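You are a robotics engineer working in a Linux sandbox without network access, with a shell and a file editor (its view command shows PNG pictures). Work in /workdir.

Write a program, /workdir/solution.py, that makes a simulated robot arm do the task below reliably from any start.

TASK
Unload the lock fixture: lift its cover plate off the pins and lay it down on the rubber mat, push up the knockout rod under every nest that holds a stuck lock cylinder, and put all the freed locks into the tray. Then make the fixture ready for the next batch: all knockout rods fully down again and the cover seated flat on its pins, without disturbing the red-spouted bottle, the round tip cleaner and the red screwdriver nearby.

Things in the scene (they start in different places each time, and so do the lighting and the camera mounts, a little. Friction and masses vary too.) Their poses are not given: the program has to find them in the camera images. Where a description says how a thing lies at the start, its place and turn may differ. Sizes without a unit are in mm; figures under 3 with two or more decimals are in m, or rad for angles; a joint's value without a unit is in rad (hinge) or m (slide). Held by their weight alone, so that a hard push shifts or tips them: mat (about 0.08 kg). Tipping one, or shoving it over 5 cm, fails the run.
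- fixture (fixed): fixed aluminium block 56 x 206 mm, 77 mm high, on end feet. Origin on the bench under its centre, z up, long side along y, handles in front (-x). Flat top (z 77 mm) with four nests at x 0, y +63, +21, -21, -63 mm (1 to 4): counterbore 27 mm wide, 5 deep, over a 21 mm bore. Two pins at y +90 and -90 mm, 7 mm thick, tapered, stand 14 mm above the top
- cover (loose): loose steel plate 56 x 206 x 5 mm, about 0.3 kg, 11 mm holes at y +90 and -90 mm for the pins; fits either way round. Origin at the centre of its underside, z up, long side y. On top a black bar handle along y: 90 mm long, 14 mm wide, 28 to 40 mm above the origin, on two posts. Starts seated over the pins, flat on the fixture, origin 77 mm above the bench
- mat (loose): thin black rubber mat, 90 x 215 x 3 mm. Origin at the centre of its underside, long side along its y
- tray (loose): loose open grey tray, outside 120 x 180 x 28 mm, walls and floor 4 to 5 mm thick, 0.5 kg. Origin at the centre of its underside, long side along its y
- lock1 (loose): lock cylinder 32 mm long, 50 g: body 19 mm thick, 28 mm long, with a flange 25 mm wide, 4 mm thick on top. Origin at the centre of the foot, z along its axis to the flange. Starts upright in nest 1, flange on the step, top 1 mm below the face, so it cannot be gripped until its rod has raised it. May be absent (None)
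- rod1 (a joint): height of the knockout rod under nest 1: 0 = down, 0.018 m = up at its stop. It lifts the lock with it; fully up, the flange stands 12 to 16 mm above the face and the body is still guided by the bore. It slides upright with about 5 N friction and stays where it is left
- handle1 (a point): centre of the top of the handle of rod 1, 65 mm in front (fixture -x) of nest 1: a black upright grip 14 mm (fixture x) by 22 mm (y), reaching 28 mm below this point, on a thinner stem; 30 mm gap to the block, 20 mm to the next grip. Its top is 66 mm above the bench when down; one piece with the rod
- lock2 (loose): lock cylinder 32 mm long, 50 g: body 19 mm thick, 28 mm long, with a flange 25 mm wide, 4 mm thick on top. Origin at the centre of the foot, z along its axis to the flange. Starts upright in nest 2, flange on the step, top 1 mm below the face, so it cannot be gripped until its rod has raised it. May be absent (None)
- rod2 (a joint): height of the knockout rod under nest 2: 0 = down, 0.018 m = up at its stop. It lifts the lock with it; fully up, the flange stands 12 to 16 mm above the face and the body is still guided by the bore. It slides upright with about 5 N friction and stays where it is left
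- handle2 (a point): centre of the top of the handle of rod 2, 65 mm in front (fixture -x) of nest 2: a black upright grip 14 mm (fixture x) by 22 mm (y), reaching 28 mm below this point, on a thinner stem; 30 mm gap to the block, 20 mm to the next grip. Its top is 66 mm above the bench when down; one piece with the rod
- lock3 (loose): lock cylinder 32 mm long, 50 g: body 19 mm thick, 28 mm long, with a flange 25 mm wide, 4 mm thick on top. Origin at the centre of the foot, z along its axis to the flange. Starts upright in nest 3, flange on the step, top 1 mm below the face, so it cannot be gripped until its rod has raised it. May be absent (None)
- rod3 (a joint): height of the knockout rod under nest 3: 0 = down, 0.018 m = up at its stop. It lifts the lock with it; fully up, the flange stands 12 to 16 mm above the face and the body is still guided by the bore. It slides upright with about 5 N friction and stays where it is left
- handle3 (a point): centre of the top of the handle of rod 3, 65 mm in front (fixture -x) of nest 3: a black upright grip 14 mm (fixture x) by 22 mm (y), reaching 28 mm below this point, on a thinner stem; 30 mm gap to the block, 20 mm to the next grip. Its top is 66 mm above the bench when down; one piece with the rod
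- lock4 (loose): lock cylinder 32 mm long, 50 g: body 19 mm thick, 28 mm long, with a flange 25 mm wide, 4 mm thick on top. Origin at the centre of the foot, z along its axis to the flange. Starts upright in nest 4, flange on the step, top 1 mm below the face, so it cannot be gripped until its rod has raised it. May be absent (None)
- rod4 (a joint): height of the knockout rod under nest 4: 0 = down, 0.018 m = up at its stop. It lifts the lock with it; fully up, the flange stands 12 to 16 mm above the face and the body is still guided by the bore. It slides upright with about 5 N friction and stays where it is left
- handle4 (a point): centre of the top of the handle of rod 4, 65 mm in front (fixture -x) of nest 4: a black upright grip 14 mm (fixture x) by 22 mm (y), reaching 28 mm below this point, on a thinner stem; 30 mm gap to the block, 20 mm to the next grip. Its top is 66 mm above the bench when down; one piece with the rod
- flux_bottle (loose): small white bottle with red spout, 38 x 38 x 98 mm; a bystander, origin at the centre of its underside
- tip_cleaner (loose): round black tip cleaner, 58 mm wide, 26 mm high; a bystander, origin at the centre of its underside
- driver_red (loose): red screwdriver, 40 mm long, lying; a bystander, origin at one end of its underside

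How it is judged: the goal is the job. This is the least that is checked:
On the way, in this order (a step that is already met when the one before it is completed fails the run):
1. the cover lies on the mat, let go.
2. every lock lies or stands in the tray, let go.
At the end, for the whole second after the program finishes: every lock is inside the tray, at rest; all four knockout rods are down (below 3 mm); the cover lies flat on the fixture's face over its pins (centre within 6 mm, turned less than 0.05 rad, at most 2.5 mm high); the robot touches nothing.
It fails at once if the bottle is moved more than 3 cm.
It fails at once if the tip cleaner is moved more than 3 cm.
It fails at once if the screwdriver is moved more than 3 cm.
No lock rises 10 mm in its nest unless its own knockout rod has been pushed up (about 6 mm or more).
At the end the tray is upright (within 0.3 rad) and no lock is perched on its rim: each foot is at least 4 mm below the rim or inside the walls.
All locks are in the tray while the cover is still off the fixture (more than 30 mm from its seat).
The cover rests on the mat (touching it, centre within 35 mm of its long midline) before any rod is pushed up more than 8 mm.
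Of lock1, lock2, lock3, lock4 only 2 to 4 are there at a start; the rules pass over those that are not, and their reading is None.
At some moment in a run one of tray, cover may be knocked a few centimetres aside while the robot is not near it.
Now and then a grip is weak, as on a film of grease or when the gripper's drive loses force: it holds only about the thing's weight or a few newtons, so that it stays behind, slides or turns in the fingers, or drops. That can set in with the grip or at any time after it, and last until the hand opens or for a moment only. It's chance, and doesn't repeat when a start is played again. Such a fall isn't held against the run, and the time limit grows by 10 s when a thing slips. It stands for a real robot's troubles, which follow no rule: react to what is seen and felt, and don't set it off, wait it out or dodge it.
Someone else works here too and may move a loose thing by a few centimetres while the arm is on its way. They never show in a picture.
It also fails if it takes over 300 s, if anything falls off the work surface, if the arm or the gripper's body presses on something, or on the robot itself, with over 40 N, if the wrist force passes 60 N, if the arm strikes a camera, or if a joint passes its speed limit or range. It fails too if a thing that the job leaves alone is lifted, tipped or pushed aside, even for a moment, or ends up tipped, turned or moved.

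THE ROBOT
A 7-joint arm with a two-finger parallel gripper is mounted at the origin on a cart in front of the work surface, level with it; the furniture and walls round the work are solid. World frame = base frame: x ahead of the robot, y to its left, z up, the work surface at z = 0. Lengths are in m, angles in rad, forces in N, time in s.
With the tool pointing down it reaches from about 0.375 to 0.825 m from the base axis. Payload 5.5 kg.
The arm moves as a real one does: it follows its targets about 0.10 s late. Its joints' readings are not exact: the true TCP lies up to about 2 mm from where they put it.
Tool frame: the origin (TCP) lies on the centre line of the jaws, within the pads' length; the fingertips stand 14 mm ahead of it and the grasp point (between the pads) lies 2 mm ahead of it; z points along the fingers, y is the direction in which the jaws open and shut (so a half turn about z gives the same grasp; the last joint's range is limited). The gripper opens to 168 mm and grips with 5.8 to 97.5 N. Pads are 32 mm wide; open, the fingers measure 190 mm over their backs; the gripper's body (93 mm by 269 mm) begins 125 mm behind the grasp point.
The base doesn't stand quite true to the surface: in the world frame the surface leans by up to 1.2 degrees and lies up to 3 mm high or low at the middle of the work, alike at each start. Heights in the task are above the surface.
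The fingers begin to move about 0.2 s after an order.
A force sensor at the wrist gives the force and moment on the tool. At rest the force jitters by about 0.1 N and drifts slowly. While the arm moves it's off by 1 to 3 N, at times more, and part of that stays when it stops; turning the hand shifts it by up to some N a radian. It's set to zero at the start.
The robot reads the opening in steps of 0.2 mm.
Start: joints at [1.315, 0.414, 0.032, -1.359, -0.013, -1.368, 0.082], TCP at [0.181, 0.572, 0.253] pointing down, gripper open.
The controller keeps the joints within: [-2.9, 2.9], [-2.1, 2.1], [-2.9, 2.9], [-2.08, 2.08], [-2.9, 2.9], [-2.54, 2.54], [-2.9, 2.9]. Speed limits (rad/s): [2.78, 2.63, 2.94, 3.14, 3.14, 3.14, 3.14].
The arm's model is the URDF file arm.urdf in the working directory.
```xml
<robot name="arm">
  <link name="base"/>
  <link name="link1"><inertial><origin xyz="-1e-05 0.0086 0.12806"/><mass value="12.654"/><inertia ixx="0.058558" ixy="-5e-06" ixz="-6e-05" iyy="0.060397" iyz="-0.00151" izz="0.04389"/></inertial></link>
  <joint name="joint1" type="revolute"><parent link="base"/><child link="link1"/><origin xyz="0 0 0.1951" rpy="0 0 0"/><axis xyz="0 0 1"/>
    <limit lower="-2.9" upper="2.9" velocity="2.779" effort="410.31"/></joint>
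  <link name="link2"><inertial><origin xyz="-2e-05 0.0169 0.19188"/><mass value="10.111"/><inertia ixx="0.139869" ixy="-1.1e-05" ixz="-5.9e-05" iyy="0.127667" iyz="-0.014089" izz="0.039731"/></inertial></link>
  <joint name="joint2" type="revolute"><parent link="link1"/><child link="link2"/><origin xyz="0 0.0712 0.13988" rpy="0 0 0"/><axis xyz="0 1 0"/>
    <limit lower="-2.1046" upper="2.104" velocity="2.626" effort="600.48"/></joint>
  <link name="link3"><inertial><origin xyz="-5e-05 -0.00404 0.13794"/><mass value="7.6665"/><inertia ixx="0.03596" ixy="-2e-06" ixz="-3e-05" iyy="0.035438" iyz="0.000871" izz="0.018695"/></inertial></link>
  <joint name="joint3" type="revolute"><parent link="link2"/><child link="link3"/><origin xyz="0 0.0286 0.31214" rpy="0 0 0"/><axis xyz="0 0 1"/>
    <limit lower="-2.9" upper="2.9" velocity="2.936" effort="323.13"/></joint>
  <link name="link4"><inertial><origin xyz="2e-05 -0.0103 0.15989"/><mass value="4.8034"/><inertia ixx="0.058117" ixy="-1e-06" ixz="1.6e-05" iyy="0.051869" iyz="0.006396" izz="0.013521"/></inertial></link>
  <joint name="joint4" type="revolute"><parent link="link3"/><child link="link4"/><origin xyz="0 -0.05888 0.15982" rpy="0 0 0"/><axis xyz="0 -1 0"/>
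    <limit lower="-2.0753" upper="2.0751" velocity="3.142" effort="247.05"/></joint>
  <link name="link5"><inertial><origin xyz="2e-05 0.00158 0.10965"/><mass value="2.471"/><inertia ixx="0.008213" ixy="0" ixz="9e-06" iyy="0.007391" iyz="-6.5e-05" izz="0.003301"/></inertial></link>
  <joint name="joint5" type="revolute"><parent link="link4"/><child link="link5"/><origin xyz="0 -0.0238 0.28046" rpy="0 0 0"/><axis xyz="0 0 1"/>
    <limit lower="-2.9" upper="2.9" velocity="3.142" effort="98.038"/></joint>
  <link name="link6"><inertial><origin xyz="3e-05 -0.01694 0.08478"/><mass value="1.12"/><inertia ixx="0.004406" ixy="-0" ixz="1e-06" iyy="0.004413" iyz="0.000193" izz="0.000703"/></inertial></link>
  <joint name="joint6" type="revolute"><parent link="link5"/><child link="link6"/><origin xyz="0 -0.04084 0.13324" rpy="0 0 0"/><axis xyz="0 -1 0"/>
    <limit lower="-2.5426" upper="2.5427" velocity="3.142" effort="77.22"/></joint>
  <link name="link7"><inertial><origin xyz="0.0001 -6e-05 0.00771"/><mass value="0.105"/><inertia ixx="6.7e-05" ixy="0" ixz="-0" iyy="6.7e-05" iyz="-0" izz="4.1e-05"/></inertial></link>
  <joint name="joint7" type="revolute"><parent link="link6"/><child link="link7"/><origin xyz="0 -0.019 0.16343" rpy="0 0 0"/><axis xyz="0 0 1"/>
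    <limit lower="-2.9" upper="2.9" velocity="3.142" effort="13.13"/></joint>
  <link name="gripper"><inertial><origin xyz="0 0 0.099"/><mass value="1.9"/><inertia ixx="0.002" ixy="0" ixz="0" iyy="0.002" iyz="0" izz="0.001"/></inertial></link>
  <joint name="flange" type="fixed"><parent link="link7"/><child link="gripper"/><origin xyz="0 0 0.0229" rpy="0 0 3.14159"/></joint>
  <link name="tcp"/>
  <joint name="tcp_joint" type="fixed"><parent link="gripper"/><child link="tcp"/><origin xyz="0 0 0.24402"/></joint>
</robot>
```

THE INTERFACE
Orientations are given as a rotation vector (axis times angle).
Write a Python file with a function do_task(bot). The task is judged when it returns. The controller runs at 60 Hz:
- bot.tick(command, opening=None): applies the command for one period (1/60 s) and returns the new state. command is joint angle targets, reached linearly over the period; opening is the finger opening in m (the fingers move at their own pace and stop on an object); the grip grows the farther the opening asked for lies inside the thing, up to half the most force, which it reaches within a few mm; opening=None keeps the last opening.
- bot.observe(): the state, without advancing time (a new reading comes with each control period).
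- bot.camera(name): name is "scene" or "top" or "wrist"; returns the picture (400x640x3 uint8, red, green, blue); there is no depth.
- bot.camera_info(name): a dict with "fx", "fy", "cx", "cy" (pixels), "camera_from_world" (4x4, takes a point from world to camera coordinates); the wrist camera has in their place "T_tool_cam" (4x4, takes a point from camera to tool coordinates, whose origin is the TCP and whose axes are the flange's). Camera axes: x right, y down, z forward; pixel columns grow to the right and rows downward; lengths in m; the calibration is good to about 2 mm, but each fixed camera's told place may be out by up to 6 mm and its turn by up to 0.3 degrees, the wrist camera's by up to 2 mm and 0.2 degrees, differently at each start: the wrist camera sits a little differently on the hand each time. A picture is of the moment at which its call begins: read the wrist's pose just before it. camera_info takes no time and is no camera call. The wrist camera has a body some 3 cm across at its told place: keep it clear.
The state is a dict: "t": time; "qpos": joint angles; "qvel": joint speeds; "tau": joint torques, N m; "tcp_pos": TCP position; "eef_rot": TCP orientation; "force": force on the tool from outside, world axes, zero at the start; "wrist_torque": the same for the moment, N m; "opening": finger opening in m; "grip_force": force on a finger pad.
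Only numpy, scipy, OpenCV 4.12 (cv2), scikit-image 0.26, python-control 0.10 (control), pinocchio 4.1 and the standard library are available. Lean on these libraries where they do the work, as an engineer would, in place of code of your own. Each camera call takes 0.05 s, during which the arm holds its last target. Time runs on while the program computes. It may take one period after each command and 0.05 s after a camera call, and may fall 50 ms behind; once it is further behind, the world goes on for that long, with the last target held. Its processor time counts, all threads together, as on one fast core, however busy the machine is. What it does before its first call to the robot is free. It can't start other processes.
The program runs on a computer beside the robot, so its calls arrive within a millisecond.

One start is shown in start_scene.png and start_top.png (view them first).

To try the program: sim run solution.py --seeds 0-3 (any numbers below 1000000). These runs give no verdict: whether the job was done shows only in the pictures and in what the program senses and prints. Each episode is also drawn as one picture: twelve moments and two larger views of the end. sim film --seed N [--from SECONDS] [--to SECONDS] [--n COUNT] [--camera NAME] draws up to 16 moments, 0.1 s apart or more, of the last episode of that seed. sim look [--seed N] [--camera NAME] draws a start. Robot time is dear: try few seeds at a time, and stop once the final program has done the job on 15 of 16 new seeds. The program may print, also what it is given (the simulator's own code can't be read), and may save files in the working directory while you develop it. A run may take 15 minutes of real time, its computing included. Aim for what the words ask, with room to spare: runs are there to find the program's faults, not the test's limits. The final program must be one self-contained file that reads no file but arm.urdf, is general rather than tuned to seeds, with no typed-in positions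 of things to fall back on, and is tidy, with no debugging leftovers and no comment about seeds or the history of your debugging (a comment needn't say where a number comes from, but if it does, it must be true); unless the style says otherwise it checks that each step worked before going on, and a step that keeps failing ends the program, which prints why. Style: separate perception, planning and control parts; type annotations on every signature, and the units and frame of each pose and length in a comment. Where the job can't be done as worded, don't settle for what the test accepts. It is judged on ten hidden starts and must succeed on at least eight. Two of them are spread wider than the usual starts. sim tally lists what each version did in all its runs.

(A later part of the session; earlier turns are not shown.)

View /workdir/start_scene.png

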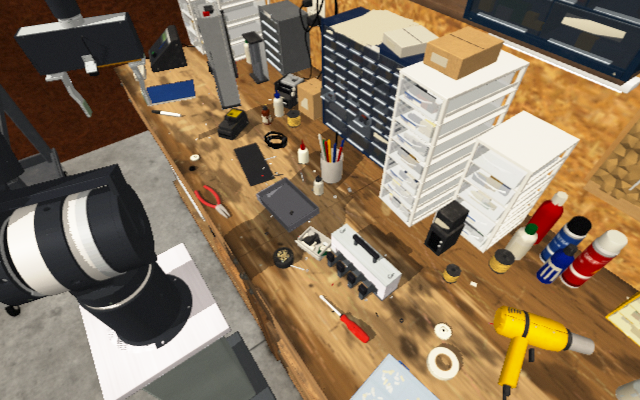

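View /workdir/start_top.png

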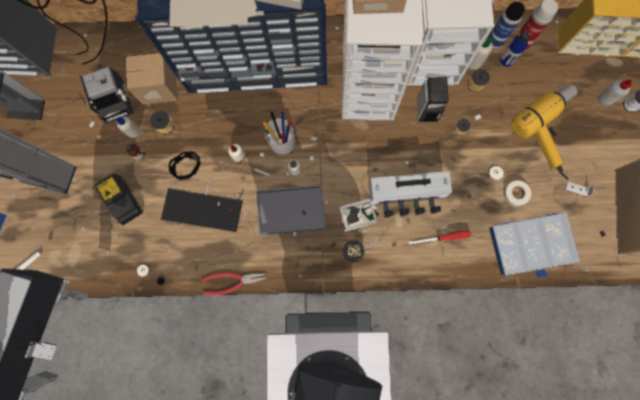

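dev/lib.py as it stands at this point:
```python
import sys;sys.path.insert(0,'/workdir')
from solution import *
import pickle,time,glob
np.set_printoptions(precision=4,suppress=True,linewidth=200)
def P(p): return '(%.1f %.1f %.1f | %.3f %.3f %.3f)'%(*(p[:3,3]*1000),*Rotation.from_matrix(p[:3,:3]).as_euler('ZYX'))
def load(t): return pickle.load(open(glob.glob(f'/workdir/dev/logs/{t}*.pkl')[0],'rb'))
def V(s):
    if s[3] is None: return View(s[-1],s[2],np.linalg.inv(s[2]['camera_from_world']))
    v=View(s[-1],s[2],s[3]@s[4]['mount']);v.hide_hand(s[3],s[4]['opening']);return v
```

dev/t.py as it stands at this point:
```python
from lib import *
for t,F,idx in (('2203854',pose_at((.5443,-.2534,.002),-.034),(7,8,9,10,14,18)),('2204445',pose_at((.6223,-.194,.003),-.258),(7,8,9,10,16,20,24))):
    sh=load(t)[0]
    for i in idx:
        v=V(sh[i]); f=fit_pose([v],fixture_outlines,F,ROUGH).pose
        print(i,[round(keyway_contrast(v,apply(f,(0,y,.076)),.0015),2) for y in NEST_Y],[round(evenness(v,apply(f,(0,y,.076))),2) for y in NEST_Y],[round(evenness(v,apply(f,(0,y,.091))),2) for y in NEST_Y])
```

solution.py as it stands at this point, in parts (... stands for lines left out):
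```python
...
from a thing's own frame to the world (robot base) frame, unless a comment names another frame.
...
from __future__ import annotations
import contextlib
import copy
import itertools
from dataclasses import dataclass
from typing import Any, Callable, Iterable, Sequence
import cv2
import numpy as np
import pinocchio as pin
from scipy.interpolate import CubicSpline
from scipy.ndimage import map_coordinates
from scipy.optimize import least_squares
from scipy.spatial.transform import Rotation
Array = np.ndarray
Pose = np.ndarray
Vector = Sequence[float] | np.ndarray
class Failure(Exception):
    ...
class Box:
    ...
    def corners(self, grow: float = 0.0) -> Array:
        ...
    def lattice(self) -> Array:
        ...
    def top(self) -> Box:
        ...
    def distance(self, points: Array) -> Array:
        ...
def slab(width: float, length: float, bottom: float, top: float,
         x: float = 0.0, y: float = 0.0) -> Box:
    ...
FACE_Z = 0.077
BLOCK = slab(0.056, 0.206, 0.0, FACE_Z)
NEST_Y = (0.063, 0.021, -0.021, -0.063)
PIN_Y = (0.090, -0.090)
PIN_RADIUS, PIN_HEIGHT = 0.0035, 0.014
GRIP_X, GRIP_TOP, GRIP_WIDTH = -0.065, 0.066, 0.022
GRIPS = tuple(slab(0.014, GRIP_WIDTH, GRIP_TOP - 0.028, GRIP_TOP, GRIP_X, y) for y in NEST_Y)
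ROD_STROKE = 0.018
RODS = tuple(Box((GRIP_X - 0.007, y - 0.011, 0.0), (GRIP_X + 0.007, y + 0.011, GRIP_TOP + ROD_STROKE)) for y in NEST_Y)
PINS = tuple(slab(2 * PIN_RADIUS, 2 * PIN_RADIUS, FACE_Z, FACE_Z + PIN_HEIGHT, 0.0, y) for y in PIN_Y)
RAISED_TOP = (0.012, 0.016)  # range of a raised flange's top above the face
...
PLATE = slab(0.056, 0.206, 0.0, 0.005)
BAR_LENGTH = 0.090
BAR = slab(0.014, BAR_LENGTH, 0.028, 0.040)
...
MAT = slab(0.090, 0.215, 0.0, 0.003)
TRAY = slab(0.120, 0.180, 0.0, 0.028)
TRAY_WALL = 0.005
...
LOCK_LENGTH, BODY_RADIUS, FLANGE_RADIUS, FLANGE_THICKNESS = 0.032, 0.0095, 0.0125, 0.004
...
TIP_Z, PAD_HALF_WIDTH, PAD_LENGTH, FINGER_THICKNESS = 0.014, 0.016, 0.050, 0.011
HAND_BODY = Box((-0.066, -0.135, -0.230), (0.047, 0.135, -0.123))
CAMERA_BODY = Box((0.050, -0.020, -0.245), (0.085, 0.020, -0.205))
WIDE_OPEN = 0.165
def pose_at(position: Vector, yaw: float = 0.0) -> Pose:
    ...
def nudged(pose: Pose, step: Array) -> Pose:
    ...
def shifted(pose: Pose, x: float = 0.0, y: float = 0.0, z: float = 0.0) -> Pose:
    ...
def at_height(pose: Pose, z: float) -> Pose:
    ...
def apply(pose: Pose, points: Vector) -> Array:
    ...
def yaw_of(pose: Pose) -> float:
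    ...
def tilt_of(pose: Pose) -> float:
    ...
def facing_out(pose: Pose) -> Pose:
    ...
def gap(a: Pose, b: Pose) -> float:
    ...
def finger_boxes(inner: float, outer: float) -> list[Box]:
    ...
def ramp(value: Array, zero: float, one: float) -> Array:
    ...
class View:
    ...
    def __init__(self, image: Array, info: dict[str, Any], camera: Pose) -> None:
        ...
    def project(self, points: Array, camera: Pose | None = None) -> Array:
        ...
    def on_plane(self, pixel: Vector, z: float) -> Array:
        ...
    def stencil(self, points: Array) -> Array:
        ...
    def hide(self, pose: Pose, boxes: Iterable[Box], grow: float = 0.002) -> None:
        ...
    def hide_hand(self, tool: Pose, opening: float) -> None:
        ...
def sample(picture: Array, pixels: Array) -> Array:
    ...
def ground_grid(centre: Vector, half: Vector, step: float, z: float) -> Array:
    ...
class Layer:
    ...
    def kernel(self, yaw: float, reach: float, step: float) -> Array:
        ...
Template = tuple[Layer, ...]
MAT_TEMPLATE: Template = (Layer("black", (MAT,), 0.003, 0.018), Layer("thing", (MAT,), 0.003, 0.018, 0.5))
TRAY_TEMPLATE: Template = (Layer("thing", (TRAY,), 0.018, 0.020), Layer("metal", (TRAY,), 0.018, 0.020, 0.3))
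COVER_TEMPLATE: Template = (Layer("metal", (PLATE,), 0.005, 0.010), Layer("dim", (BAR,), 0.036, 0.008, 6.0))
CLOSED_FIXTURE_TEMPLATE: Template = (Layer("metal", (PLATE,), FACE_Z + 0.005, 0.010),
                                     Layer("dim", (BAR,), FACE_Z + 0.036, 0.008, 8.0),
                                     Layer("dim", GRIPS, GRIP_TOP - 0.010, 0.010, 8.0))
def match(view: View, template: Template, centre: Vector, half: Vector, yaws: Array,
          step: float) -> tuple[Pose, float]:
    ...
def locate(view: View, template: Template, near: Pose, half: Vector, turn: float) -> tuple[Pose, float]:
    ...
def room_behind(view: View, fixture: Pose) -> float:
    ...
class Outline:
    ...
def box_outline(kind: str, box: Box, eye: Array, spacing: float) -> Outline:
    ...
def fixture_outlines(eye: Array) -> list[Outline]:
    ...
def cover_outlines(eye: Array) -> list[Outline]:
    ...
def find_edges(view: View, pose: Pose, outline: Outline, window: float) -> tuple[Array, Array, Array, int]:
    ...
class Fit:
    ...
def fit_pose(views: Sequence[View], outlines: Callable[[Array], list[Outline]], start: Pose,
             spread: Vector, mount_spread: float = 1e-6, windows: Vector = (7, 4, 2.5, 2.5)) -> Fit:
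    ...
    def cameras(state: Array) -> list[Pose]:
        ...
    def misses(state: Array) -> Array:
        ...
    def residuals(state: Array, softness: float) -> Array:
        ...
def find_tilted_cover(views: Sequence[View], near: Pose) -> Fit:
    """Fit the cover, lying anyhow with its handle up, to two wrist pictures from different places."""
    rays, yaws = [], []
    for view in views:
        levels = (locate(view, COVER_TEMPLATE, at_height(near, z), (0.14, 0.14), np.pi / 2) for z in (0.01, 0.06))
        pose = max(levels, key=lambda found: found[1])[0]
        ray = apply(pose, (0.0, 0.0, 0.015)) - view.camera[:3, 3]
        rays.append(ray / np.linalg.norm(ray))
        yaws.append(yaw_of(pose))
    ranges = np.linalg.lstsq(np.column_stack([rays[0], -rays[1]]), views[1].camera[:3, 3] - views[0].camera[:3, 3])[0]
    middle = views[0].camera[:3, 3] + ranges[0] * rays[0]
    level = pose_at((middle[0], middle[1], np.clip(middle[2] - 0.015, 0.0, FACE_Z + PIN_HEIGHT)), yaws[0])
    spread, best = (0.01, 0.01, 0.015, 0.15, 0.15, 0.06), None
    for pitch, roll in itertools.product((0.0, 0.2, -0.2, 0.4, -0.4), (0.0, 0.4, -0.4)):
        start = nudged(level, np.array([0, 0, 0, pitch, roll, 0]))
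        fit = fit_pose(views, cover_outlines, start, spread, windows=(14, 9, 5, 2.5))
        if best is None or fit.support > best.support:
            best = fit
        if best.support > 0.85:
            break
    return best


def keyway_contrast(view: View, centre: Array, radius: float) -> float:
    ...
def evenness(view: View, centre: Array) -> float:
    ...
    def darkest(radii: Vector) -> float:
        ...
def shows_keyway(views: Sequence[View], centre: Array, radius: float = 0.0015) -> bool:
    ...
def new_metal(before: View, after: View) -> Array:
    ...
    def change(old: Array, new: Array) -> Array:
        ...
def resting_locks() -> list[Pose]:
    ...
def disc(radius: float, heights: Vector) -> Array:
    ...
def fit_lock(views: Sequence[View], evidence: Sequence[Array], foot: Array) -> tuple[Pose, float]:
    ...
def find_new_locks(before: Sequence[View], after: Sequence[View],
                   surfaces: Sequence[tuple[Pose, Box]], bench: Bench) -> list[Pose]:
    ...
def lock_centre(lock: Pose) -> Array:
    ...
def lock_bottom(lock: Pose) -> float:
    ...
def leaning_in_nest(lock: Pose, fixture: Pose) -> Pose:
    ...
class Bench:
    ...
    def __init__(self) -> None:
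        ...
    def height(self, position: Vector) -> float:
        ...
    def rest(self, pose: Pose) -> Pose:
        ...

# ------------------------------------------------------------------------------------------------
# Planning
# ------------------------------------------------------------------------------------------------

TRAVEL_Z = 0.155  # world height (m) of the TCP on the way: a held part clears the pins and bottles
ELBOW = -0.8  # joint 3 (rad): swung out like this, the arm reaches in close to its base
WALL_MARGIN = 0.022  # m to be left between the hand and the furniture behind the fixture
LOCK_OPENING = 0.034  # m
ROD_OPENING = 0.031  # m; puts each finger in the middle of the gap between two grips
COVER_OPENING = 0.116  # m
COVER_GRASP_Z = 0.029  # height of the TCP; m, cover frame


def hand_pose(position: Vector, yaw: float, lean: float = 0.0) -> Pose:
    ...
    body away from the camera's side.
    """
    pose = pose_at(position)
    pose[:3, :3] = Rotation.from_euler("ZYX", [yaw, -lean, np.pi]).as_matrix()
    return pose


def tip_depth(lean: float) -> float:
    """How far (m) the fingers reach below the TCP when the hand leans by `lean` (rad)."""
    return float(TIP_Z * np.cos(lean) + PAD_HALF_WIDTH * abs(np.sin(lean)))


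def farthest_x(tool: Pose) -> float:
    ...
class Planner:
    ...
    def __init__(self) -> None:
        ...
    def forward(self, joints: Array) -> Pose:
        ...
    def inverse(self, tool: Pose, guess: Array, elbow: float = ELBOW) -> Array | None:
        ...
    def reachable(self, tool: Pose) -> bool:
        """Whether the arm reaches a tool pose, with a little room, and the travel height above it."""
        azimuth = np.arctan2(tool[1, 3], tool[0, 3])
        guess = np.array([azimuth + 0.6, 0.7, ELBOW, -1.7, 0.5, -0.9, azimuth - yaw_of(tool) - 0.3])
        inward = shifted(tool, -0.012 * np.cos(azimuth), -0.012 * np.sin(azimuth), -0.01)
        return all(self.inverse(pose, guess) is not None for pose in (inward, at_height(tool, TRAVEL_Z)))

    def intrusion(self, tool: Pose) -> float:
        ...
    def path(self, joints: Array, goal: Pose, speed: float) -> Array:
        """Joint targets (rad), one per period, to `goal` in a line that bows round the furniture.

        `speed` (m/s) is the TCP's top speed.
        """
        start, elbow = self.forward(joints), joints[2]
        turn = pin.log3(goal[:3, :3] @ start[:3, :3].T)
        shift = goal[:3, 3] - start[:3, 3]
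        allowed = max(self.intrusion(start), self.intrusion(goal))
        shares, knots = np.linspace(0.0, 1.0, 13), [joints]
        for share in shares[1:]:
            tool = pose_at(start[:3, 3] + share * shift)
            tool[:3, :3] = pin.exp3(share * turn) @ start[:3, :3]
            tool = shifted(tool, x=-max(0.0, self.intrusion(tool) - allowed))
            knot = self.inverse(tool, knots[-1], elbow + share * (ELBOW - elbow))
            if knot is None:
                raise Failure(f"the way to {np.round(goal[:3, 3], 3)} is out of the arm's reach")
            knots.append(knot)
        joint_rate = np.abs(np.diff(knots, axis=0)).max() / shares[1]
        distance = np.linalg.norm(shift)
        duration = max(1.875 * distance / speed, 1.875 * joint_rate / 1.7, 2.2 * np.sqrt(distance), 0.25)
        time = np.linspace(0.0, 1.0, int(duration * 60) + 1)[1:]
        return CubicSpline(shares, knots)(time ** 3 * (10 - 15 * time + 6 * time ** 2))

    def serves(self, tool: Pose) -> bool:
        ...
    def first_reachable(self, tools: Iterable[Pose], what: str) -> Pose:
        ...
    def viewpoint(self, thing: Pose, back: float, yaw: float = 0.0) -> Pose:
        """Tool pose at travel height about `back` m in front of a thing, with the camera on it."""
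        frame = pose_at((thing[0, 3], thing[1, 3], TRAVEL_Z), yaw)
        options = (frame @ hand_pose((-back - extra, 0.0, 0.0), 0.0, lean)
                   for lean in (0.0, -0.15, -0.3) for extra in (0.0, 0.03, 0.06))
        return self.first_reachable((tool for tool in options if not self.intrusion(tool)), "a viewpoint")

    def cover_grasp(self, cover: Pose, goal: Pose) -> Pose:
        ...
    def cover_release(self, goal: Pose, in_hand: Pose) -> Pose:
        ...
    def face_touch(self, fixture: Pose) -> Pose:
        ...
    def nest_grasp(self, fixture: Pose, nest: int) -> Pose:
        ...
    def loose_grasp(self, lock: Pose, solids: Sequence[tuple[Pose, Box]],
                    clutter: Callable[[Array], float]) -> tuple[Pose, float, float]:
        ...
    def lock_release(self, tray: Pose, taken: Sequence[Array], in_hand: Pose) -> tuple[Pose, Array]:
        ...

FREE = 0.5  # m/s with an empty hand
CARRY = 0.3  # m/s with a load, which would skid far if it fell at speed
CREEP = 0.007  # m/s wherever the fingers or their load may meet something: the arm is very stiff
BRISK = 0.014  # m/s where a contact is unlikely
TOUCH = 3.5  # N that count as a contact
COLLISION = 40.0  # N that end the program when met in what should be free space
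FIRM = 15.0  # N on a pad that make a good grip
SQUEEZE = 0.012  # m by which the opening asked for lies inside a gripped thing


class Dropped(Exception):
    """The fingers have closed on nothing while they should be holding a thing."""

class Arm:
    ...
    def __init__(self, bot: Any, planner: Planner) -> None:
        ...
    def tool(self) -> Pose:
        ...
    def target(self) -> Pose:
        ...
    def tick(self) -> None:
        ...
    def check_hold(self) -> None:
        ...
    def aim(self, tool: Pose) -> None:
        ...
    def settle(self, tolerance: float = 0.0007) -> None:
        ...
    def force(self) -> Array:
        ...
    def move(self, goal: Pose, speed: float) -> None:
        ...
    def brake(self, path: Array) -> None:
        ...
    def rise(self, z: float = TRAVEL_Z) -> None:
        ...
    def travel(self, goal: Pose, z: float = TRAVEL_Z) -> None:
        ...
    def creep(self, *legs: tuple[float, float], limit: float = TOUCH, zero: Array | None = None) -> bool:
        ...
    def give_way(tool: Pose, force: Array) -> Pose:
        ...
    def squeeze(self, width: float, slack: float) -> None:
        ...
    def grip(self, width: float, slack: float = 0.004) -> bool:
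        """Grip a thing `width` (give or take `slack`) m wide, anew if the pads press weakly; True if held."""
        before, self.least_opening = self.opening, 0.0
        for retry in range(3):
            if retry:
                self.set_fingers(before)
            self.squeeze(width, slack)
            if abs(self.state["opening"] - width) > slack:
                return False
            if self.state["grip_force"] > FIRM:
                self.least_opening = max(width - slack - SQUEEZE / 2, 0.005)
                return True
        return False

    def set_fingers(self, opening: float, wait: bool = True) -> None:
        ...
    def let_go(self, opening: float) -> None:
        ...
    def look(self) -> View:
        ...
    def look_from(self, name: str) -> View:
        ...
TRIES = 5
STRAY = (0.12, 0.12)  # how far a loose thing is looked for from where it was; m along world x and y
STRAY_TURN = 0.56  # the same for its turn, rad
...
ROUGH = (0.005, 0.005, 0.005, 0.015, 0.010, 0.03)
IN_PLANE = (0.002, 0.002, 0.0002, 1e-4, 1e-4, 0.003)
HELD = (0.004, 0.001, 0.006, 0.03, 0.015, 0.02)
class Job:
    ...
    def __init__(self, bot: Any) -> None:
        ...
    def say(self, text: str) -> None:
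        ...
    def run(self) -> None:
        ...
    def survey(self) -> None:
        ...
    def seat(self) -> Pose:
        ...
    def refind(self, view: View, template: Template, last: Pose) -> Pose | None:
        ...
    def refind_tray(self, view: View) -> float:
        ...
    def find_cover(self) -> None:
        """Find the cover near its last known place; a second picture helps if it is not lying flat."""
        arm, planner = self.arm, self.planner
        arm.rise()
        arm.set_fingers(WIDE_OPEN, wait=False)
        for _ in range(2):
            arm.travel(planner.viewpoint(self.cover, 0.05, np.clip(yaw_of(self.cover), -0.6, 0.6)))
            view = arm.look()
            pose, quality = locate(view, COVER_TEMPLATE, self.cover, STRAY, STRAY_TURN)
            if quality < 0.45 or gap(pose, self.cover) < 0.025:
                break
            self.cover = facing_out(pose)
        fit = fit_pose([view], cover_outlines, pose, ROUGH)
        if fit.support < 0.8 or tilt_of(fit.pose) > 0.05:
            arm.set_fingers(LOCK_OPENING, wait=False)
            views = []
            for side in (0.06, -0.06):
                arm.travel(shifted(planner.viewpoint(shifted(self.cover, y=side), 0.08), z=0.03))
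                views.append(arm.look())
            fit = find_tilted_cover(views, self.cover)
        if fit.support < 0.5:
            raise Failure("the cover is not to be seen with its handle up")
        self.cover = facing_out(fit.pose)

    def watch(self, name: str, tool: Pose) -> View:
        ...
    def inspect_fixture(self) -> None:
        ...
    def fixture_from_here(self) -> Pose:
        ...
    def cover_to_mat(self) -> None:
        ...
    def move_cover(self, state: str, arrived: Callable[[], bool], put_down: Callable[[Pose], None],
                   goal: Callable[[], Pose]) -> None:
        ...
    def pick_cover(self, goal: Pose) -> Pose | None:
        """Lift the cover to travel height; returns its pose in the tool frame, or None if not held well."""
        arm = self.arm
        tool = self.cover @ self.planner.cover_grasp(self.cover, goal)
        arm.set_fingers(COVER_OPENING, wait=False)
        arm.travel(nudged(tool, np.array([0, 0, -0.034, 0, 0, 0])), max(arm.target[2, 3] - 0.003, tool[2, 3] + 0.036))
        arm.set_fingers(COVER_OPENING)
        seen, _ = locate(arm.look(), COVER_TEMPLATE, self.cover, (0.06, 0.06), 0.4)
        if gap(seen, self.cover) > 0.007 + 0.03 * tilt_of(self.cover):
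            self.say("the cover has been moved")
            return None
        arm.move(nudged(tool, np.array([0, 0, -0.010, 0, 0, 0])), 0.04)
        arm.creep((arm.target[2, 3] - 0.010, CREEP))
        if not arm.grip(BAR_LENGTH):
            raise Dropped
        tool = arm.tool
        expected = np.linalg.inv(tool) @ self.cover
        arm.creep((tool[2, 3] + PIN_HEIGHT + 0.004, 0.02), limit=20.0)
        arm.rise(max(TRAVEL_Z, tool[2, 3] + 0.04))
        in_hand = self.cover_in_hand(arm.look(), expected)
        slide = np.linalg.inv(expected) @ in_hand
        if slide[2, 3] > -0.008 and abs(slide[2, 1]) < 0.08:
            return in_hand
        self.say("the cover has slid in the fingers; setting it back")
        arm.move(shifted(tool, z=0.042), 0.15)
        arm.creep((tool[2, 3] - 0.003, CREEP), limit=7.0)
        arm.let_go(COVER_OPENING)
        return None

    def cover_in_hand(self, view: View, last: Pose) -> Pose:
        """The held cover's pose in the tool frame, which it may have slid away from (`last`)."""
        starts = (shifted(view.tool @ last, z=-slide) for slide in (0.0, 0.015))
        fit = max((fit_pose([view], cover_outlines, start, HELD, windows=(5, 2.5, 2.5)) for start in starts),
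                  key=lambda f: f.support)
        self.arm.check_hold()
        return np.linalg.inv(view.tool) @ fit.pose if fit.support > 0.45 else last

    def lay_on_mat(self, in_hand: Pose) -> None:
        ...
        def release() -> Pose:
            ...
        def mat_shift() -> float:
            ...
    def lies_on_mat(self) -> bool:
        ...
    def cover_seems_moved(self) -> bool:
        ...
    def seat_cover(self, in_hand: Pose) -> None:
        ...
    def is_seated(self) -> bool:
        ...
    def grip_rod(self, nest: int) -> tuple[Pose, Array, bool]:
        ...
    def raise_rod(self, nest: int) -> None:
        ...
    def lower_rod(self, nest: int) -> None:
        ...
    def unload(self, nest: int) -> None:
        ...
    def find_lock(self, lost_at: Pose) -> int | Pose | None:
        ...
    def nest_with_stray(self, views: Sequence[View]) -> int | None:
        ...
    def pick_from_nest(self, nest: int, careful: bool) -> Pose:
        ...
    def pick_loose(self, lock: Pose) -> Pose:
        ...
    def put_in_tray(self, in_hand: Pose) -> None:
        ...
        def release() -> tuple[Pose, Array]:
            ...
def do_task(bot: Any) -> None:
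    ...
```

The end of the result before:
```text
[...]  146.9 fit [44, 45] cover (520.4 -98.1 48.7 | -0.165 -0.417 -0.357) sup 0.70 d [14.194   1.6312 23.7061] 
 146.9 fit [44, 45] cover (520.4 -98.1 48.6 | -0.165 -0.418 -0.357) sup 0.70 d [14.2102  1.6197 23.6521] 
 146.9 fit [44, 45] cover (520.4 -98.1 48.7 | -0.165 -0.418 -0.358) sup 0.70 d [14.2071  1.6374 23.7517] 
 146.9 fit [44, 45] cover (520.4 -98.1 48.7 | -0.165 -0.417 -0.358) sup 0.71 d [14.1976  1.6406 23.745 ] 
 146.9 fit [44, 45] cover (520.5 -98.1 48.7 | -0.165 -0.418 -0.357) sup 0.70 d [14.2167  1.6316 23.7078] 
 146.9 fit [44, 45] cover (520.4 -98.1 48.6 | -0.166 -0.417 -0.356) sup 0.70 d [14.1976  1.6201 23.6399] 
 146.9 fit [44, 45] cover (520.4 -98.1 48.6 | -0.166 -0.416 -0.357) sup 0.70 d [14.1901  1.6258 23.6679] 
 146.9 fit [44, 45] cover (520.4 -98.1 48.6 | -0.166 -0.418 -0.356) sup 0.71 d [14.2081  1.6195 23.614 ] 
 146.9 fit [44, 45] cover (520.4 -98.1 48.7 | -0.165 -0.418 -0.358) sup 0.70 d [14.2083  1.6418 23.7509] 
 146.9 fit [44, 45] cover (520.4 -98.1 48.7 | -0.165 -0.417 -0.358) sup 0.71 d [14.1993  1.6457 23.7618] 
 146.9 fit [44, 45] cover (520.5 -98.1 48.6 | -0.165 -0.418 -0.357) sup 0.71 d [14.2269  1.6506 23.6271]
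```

```bash
cd /workdir; python - <<'E'
import pickle,cv2,numpy as np
a=pickle.load(open('dev/logs/2219984_32179.pkl','rb'))[0]
b=pickle.load(open('dev/logs/2220384_32179.pkl','rb'))[0]
c=pickle.load(open('dev/logs/2220340_32179.pkl','rb'))[0]
z=lambda s,i:cv2.resize(s[i][-1][25:265,130:510,::-1],None,fx=1.65,fy=1.65)
L=[z(a,i) for i in (32,33,34)]+[z(b,i) for i in (32,33,34,26,27,28)]+[z(c,i) for i in (5,6,7)]
cv2.imwrite('m.png',np.vstack([np.hstack(L[i:i+3]) for i in range(0,len(L),3)]))
E
sed -n '/ 15.1 SAY/,/ 59.8/p' dev/logs/2220340*.txt | cut -c1-140; sed -n '/ 85.9 SAY/,/ 112.3/p' dev/logs/2220384*.txt| cut -c1-140
```

View /workdir/m.png

```text
  15.1 SAY the cover has slipped out of the fingers
  17.4 locate 4 COVER (427.6 184.7 2.8 | 0.069 0.000 0.000) q 0.50
  19.0 locate 5 COVER (425.6 190.7 2.8 | 0.069 0.000 0.000) q 0.45
  19.0 fit [5] cover (428.4 182.6 28.9 | 0.087 0.000 0.001) sup 0.93 d [ 2.7711 -8.0765 26.079 ] 
  20.7 locate 6 COVER (428.4 182.6 28.9 | 0.087 0.000 0.000) q 0.50
  23.8 creep 67.9->57.9 at 57.8 False Fmax [0.6 1.2 0.4] open 115.9
  25.2 grip True (428.4 182.3 57.8 | 0.087 0.000 -3.140) moved [ 0. -0.  0.] Fmax [0.8 1.9 0.9] open 89.4 f 48.7
  26.4 creep 57.8->75.8 at 76.1 False Fmax [0.9 2.  3.2] open 89.4
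  27.2 fit [7] cover (428.8 183.3 113.4 | 0.081 0.009 0.001) sup 0.80 d [ -0.0725  -0.3734 -13.9145] 
  27.2 fit [7] cover (428.8 183.3 113.3 | 0.081 0.009 0.002) sup 0.79 d [-0.0964 -0.4194  0.9561] 
  27.2 SAY the cover has slid in the fingers; setting it back
  32.3 creep 99.3->54.8 at 72.3 True Fmax [ 1.8  2.7 22.1] open 89.4
  34.9 locate 8 COVER (428.4 182.6 28.9 | 0.067 0.000 0.000) q 0.53
  34.9 fit [8] cover (428.4 182.0 29.4 | 0.084 0.001 0.001) sup 0.93 d [ 0.0329 -0.6173  0.492 ] 
  36.6 locate 9 COVER (428.4 182.0 29.4 | 0.084 0.000 0.000) q 0.50
  39.6 creep 68.5->58.4 at 58.3 False Fmax [0.6 1.2 0.5] open 115.9
  42.8 grip True (428.5 181.7 58.3 | 0.083 0.001 -3.141) moved [ 0. -0. -0.] Fmax [0.7 1.7 0.7] open 89.6 f 30.8
  44.1 creep 58.3->76.3 at 76.7 False Fmax [0.8 1.8 3.2] open 89.6
  44.9 fit [10] cover (428.8 182.6 127.4 | 0.079 0.010 0.001) sup 0.65 d [-0.1364 -0.4009  0.1655] 
  44.9 fit [10] cover (428.8 182.6 127.2 | 0.079 0.009 0.003) sup 0.67 d [-0.1584 -0.4261 14.9596] 
  47.2 fit [11] cover (383.9 358.4 125.4 | 0.093 -0.011 0.004) sup 0.76 d [ 0.4939 -0.0432 -0.1551] 
  47.2 fit [11] cover (383.9 358.4 125.3 | 0.093 -0.011 0.003) sup 0.76 d [ 0.4913 -0.0539 14.7791] 
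  47.2 locate 11 MAT_T (430.0 372.0 2.8 | 0.089 0.000 0.000) q 0.98
  49.0 fit [12] cover (431.8 372.3 47.8 | 0.089 -0.008 -0.009) sup 0.80 d [ 2.0861  0.3768 -7.8075] 
  49.0 fit [12] cover (431.8 372.3 47.7 | 0.089 -0.008 -0.009) sup 0.79 d [2.0638 0.3727 7.0799] 
  49.0 locate 12 MAT_T (432.0 360.0 2.8 | 0.089 0.000 0.000) q 0.91
  50.9 fit [13] cover (391.7 360.7 118.3 | 0.090 0.002 -0.003) sup 0.80 d [-0.174   0.1772 -0.0657] 
  50.9 fit [13] cover (391.6 360.7 118.1 | 0.089 0.001 -0.003) sup 0.80 d [-0.2096  0.1731 14.7788] 
  50.9 locate 13 MAT_T (430.0 372.0 2.8 | 0.089 0.000 0.000) q 0.99
  52.6 fit [14] cover (429.9 371.7 55.8 | 0.092 0.000 -0.009) sup 0.80 d [0.124  0.2319 0.3122] 
  52.6 fit [14] cover (429.9 371.7 55.7 | 0.092 -0.000 -0.008) sup 0.80 d [ 0.0938  0.2221 15.1446] 
  52.6 locate 14 MAT_T (432.0 372.0 2.8 | 0.089 0.000 0.000) q 0.95
  56.7 creep 85.0->22.7 at 44.0 True Fmax [0.7 3.5 5.1] open 89.6
  59.6 locate 15 COVER (432.0 370.1 7.2 | 0.090 0.000 0.000) q 0.78
  59.6 fit [15] cover (431.6 371.2 5.7 | 0.088 -0.002 -0.004) sup 1.00 d [-0.3894  1.0249 -1.4257] 
  59.8 locate 16 MAT_T (430.0 372.0 2.8 | 0.089 0.000 0.000) q 0.98
  85.9 SAY the cover is seated
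  87.2 locate 26 COVER (524.2 -268.2 78.6 | -0.194 0.000 0.000) q 0.44
  90.2 creep 117.6->107.6 at 107.5 False Fmax [0.5 1.1 0.5] open 115.9
  91.6 grip True (523.5 -268.4 107.5 | -0.195 -0.013 3.142) moved [ 0.1 -0.4 -0. ] Fmax [0.6 2.2 0.6] open 89.4 f 48.7
  92.8 creep 107.5->125.5 at 125.8 False Fmax [0.8 1.4 4. ] open 89.4
  93.7 fit [27] cover (526.3 -267.8 126.6 | -0.192 -0.006 0.007) sup 0.47 d [ 0.3756  0.0497 -0.5592] 
  93.7 fit [27] cover (534.4 -266.4 145.0 | -0.210 -0.041 0.104) sup 0.62 d [ 8.3961  1.4839 32.8229] 
  93.7 SAY the cover has slid in the fingers; setting it back
 100.5 creep 151.8->104.5 at 107.4 True Fmax [ 0.8  1.6 17.2] open 89.4
 102.7 locate 28 COVER (524.2 -268.2 78.6 | -0.194 0.000 0.000) q 0.72
 102.7 fit [28] cover (524.3 -267.6 78.7 | -0.191 -0.009 -0.002) sup 0.90 d [0.0526 0.592  0.0678] 
 104.1 locate 29 COVER (524.3 -267.6 78.7 | -0.191 0.000 0.000) q 0.46
 107.1 creep 117.7->107.7 at 107.5 False Fmax [0.4 1.1 0.6] open 115.9
 108.5 grip True (523.8 -267.6 107.5 | -0.192 -0.008 3.140) moved [ 0.1 -0.2 -0. ] Fmax [0.5 2.1 0.7] open 89.4 f 48.7
 109.7 creep 107.5->125.5 at 125.8 False Fmax [1.1 1.9 4.1] open 89.4
 110.6 fit [30] cover (526.0 -267.2 126.5 | -0.194 0.003 0.007) sup 0.60 d [ 0.0043  0.2032 -0.6989] 
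 110.6 fit [30] cover (525.9 -267.2 126.3 | -0.194 0.003 0.006) sup 0.59 d [-0.0681  0.2078 14.0806] 
 111.5 INJECT [ 0.5166 -0.2034  0.1545]
 112.3 SAY the cover has slipped out of the fingers
```

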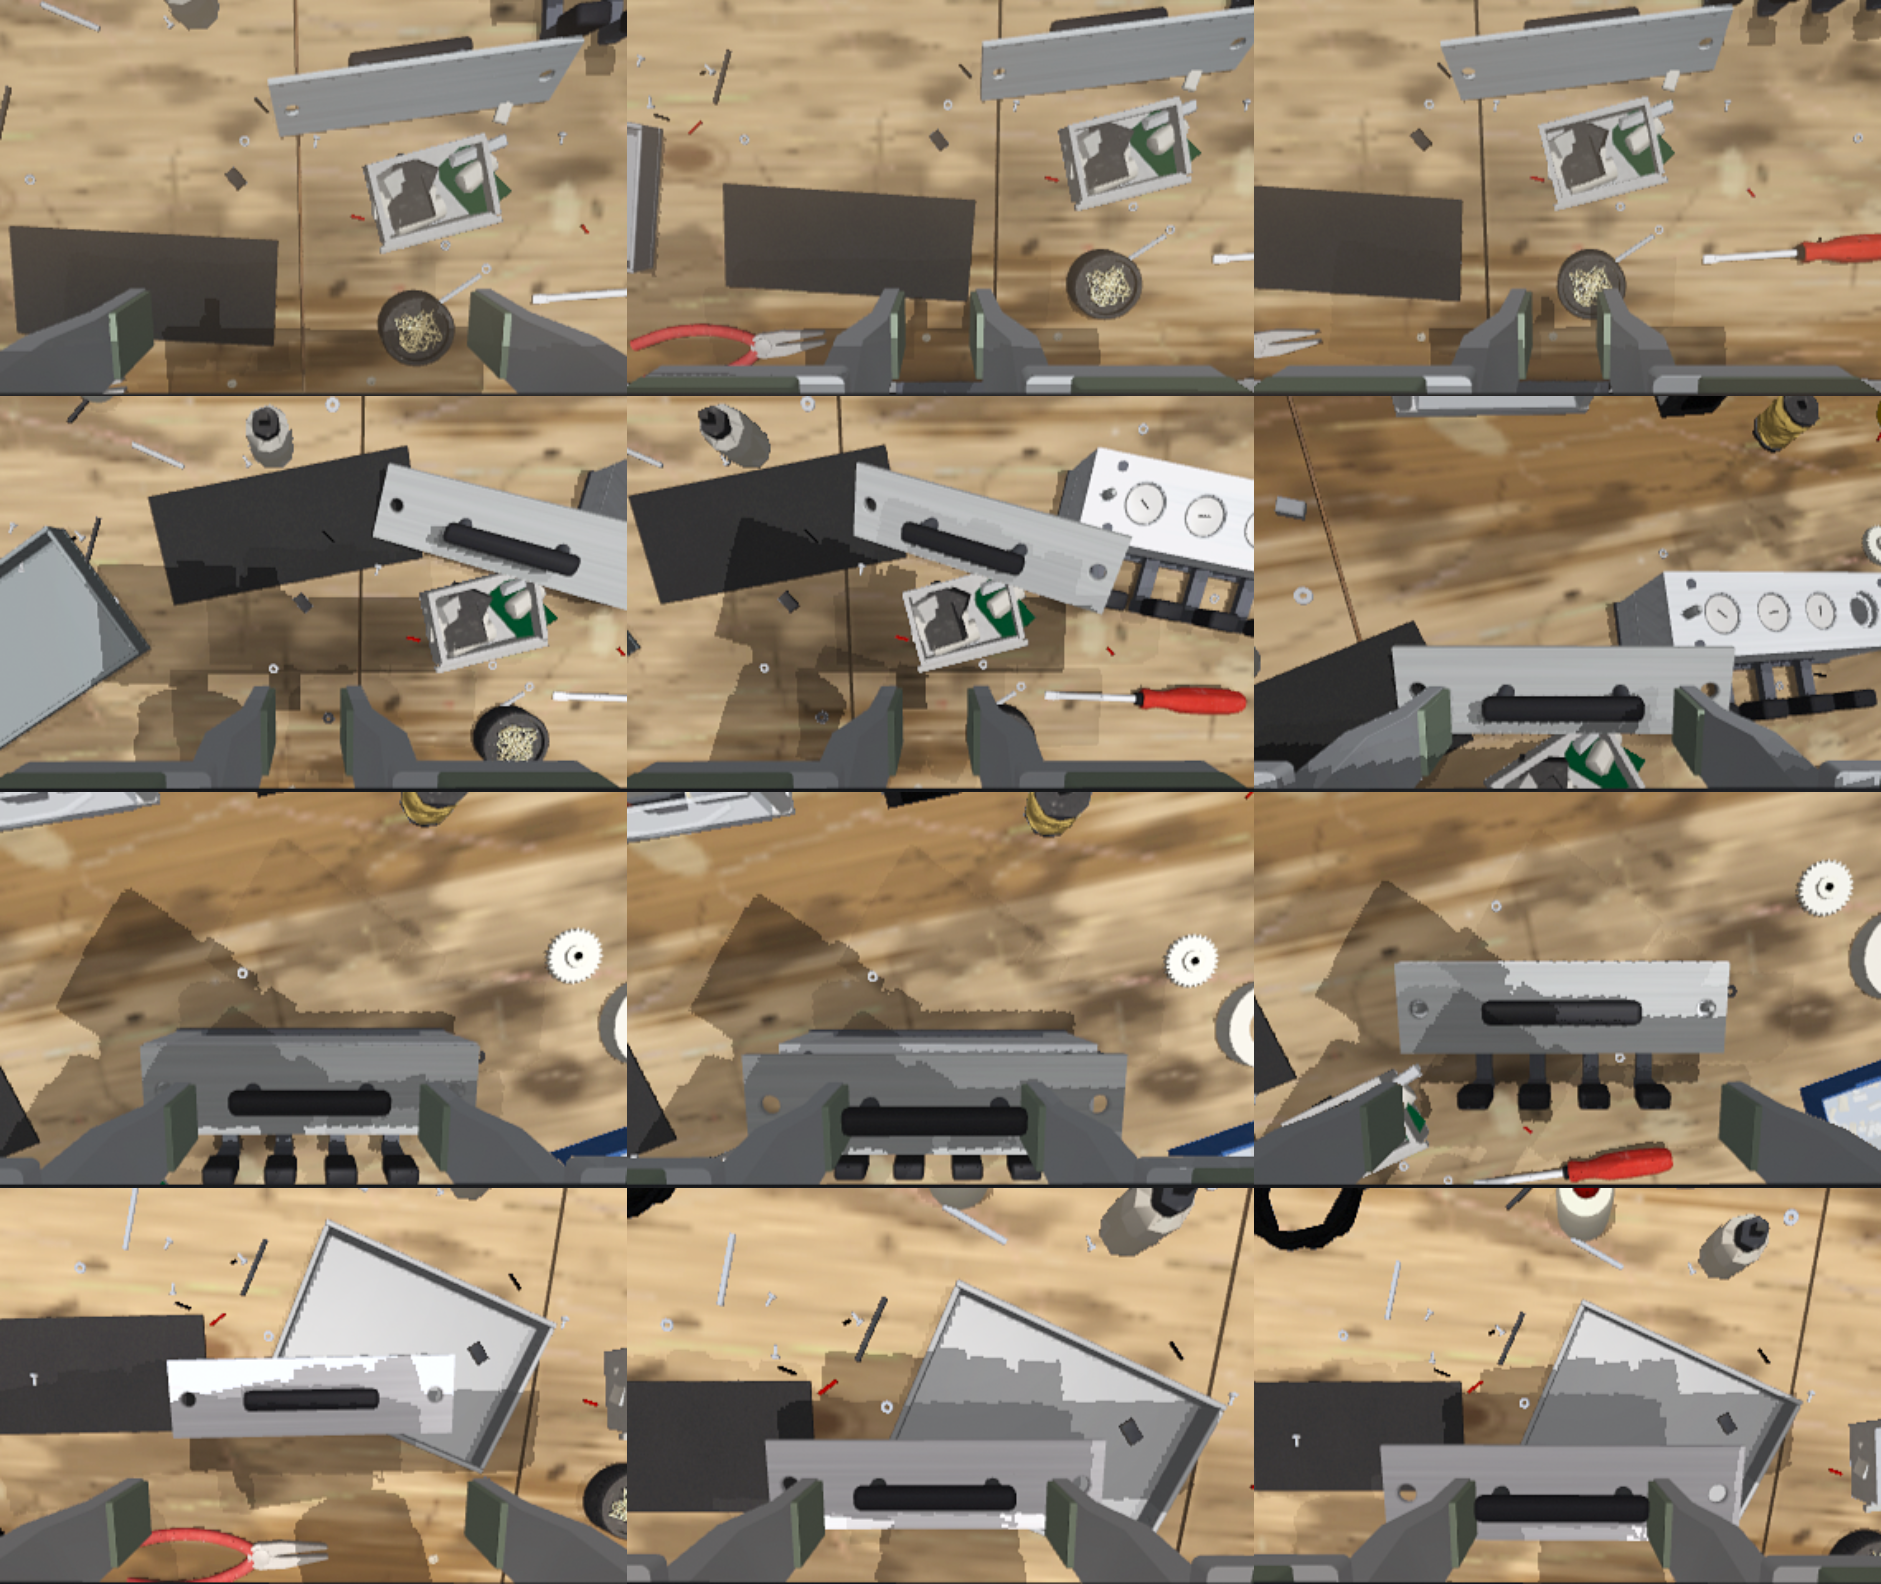

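```bash
cd /workdir; python - <<'E'
s=open('solution.py').read()
def rep(a,b):
    global s
    assert s.count(a)==1,(s.count(a),a); s=s.replace(a,b)
rep('''        if gap(seen, self.cover) > 0.007 + 0.03 * tilt_of(self.cover):''','''        if tilt_of(self.cover) < 0.12 and gap(seen, self.cover) > 0.009:''')
rep('''        arm.move(nudged(tool, np.array([0, 0, -0.010, 0, 0, 0])), 0.04)
        arm.creep((arm.target[2, 3] - 0.010, CREEP))''','''        arm.move(shifted(tool, z=0.010), 0.04)
        arm.creep((tool[2, 3], CREEP))''')
rep('''        fit = max((fit_pose([view], cover_outlines, start, HELD, windows=(5, 2.5, 2.5)) for start in starts),
                  key=lambda f: f.support)
        self.arm.check_hold()
        return np.linalg.inv(view.tool) @ fit.pose if fit.support > 0.45 else last''','''        fits = [fit_pose([view], cover_outlines, start, HELD, windows=(5, 2.5, 2.5)) for start in starts]
        self.arm.check_hold()
        for fit in sorted(fits, key=lambda fit: -fit.support):
            in_hand = np.linalg.inv(view.tool) @ fit.pose
            if fit.support > 0.5 and in_hand[2, 3] > COVER_GRASP_Z - 0.005:  # it cannot slide upwards
                return in_hand
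        return last''')
rep('''        if fit.support < 0.5:
            raise Failure("the cover is not to be seen with''','''        if fit.support < 0.55 or tilt_of(fit.pose) > 0.75:
            raise Failure("the cover is not to be seen with''')
rep('if best.support > 0.85:','if best.support > 0.8:')
rep('''            for side in (0.06, -0.06):
                arm.travel(shifted(planner.viewpoint(shifted(self.cover, y=side), 0.08), z=0.03))''','''            for side, back in ((0.05, 0.10), (-0.05, 0.03)):
                arm.travel(shifted(planner.viewpoint(shifted(self.cover, y=side), back), z=0.03))''')
rep('''        for retry in range(3):
            if retry:
                self.set_fingers(before)''','''        for retry, enough in enumerate((FIRM, FIRM, FIRM / 3)):
            if retry:
                self.set_fingers(before)''')
rep('''self.state["grip_force"] > FIRM:''','''self.state["grip_force"] > enough:''')
rep('FIRM = 15.0','FIRM = 40.0')
rep('''        options = (frame @ hand_pose((-back - extra, 0.0, 0.0), 0.0, lean)
                   for lean in (0.0, -0.15, -0.3) for extra in (0.0, 0.03, 0.06))''','''        options = (frame @ hand_pose((-back - extra, 0.0, 0.0), 0.0, lean)
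                   for lean in (0.0, -0.15, -0.3) for extra in (0.0, 0.03, 0.06, -0.03, -0.06, -0.09, -0.12))''')
rep('''        inward = shifted(tool, -0.012 * np.cos(azimuth), -0.012 * np.sin(azimuth), -0.01)
        return all(''','''        inward = shifted(outward(tool, -0.012), z=-0.01)
        return np.hypot(*tool[:2, 3]) > BASE_KEEP_OUT and all(''')
rep('''and all(self.inverse(pose, guess) is not None for pose in (inward, at_height(tool, TRAVEL_Z)))''','''and all(
            self.inverse(pose, guess) is not None for pose in (inward, at_height(tool, TRAVEL_Z)))''')
rep('''def tip_depth(''','''def outward(pose: Pose, distance: float) -> Pose:
    """`pose` moved `distance` m away from the base axis."""
    return shifted(pose, *(distance * pose[:2, 3] / np.hypot(*pose[:2, 3])))


def tip_depth(''')
rep('''WALL_MARGIN = 0.022''','''BASE_KEEP_OUT = 0.30  # m from the base axis within which the hand could meet the arm
WALL_MARGIN = 0.022''')
rep('''            knot = self.inverse(tool, knots[-1], elbow + share * (ELBOW - elbow))
''','''            solutions = (self.inverse(outward(tool, extra), knots[-1], elbow + share * (ELBOW - elbow))
                         for extra in np.arange(0.0, 0.1 if share < 1 else 0.001, 0.005))
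            knot = next((solution for solution in solutions if solution is not None), None)
''')
rep('in a line that bows round the furniture.','in a line that bows round the furniture and the base.')
open('solution.py','w').write(s)
E
cat > dev/t.py <<'E'
from lib import *
import collections
rng=np.random.default_rng(0);pl=Planner();pl.wall_x=.745;err=collections.Counter();U=rng.uniform
vmax=0;clr=[]
for n in range(120):
    F=pose_at((U(.46,.665),U(-.34,-.16),0),U(-.45,.3));M=pose_at((U(.38,.58),U(0,.42),0),U(-.7,.7));T=pose_at((U(.34,.58),U(0,.46),0),U(-1.5,1.5))
    q=np.array([1.315,0.414,0.032,-1.359,-0.013,-1.368,0.082]);c=[1]
    def go(p):
        global q,vmax
        for g in (at_height(pl.forward(q),max(TRAVEL_Z,pl.forward(q)[2,3])),at_height(p,TRAVEL_Z),p):
            if q[2]>0 and g[1,3]>.5: continue
            P_=pl.path(q,g,.5);vmax=max(vmax,np.abs(np.diff(P_,axis=0)).max()*60);q=P_[-1]
            c[0]=min(c[0],min(.745-farthest_x(pl.forward(j)) for j in P_[::6]))
    try:
        S=shifted(F,z=.077);st='view';go(pl.viewpoint(S,.05,yaw_of(S)))
        st='grasp';g=pl.cover_grasp(S,M);go(S@g);ih=np.linalg.inv(g)
        st='mat';r=pl.cover_release(shifted(M,z=.003),ih);go(pl.first_reachable([shifted(at_height(r,TRAVEL_Z),x=-b) for b in (.04,.02,0)],'m'));go(r)
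        if tilt_of(r@ih)>.01: err['roll %.2f'%tilt_of(r@ih)]+=1
        st='w';go(pl.viewpoint(M,.05,np.clip(yaw_of(M),-.6,.6)));go(pl.viewpoint(T,.04));go(pl.viewpoint(pose_at((T[:3,3]+2*F[:3,3])/3),.12))
        st='insp'
        for t in (.8,-.8,0): go(F@hand_pose((-.075,0,TRAVEL_Z),t))
        go(pl.face_touch(F));tk=[]
        for k in (0,1,3):
            st='rod';go(F@hand_pose((GRIP_X,NEST_Y[k],.06),0));st='nest';g=F@pl.nest_grasp(F,k);go(g)
            ih=np.linalg.inv(g)@F@pose_at((0,NEST_Y[k],.059));st='tray';r,sp=pl.lock_release(T,tk,ih);tk.append(sp);go(at_height(r,TRAVEL_Z));go(pl.viewpoint(T,.09));go(r);go(pl.viewpoint(T,.04))
        st='back';C=shifted(M,z=.003);g=pl.cover_grasp(C,S);go(C@g);r=pl.cover_release(S,np.linalg.inv(g));go(shifted(at_height(r,TRAVEL_Z),x=-.085));go(r)
        if tilt_of(r@np.linalg.inv(g))>.01: print('seat roll',P(F),P(M))
        clr.append(c[0])
        if c[0]<.012: print('clear',round(c[0],3),P(F),P(M))
    except Failure as e: print(st,e,P(F),P(M),P(T))
print(err,vmax,len(clr))
E
python dev/t.py
```

```text
clear 0.011 (664.0 -283.1 0.0 | -0.313 0.000 0.000) (556.0 341.2 0.0 | 0.235 0.000 0.000)
clear 0.011 (661.6 -189.3 0.0 | 0.134 0.000 0.000) (557.7 265.2 0.0 | -0.201 0.000 0.000)
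Counter() 1.76996441069729 120
```

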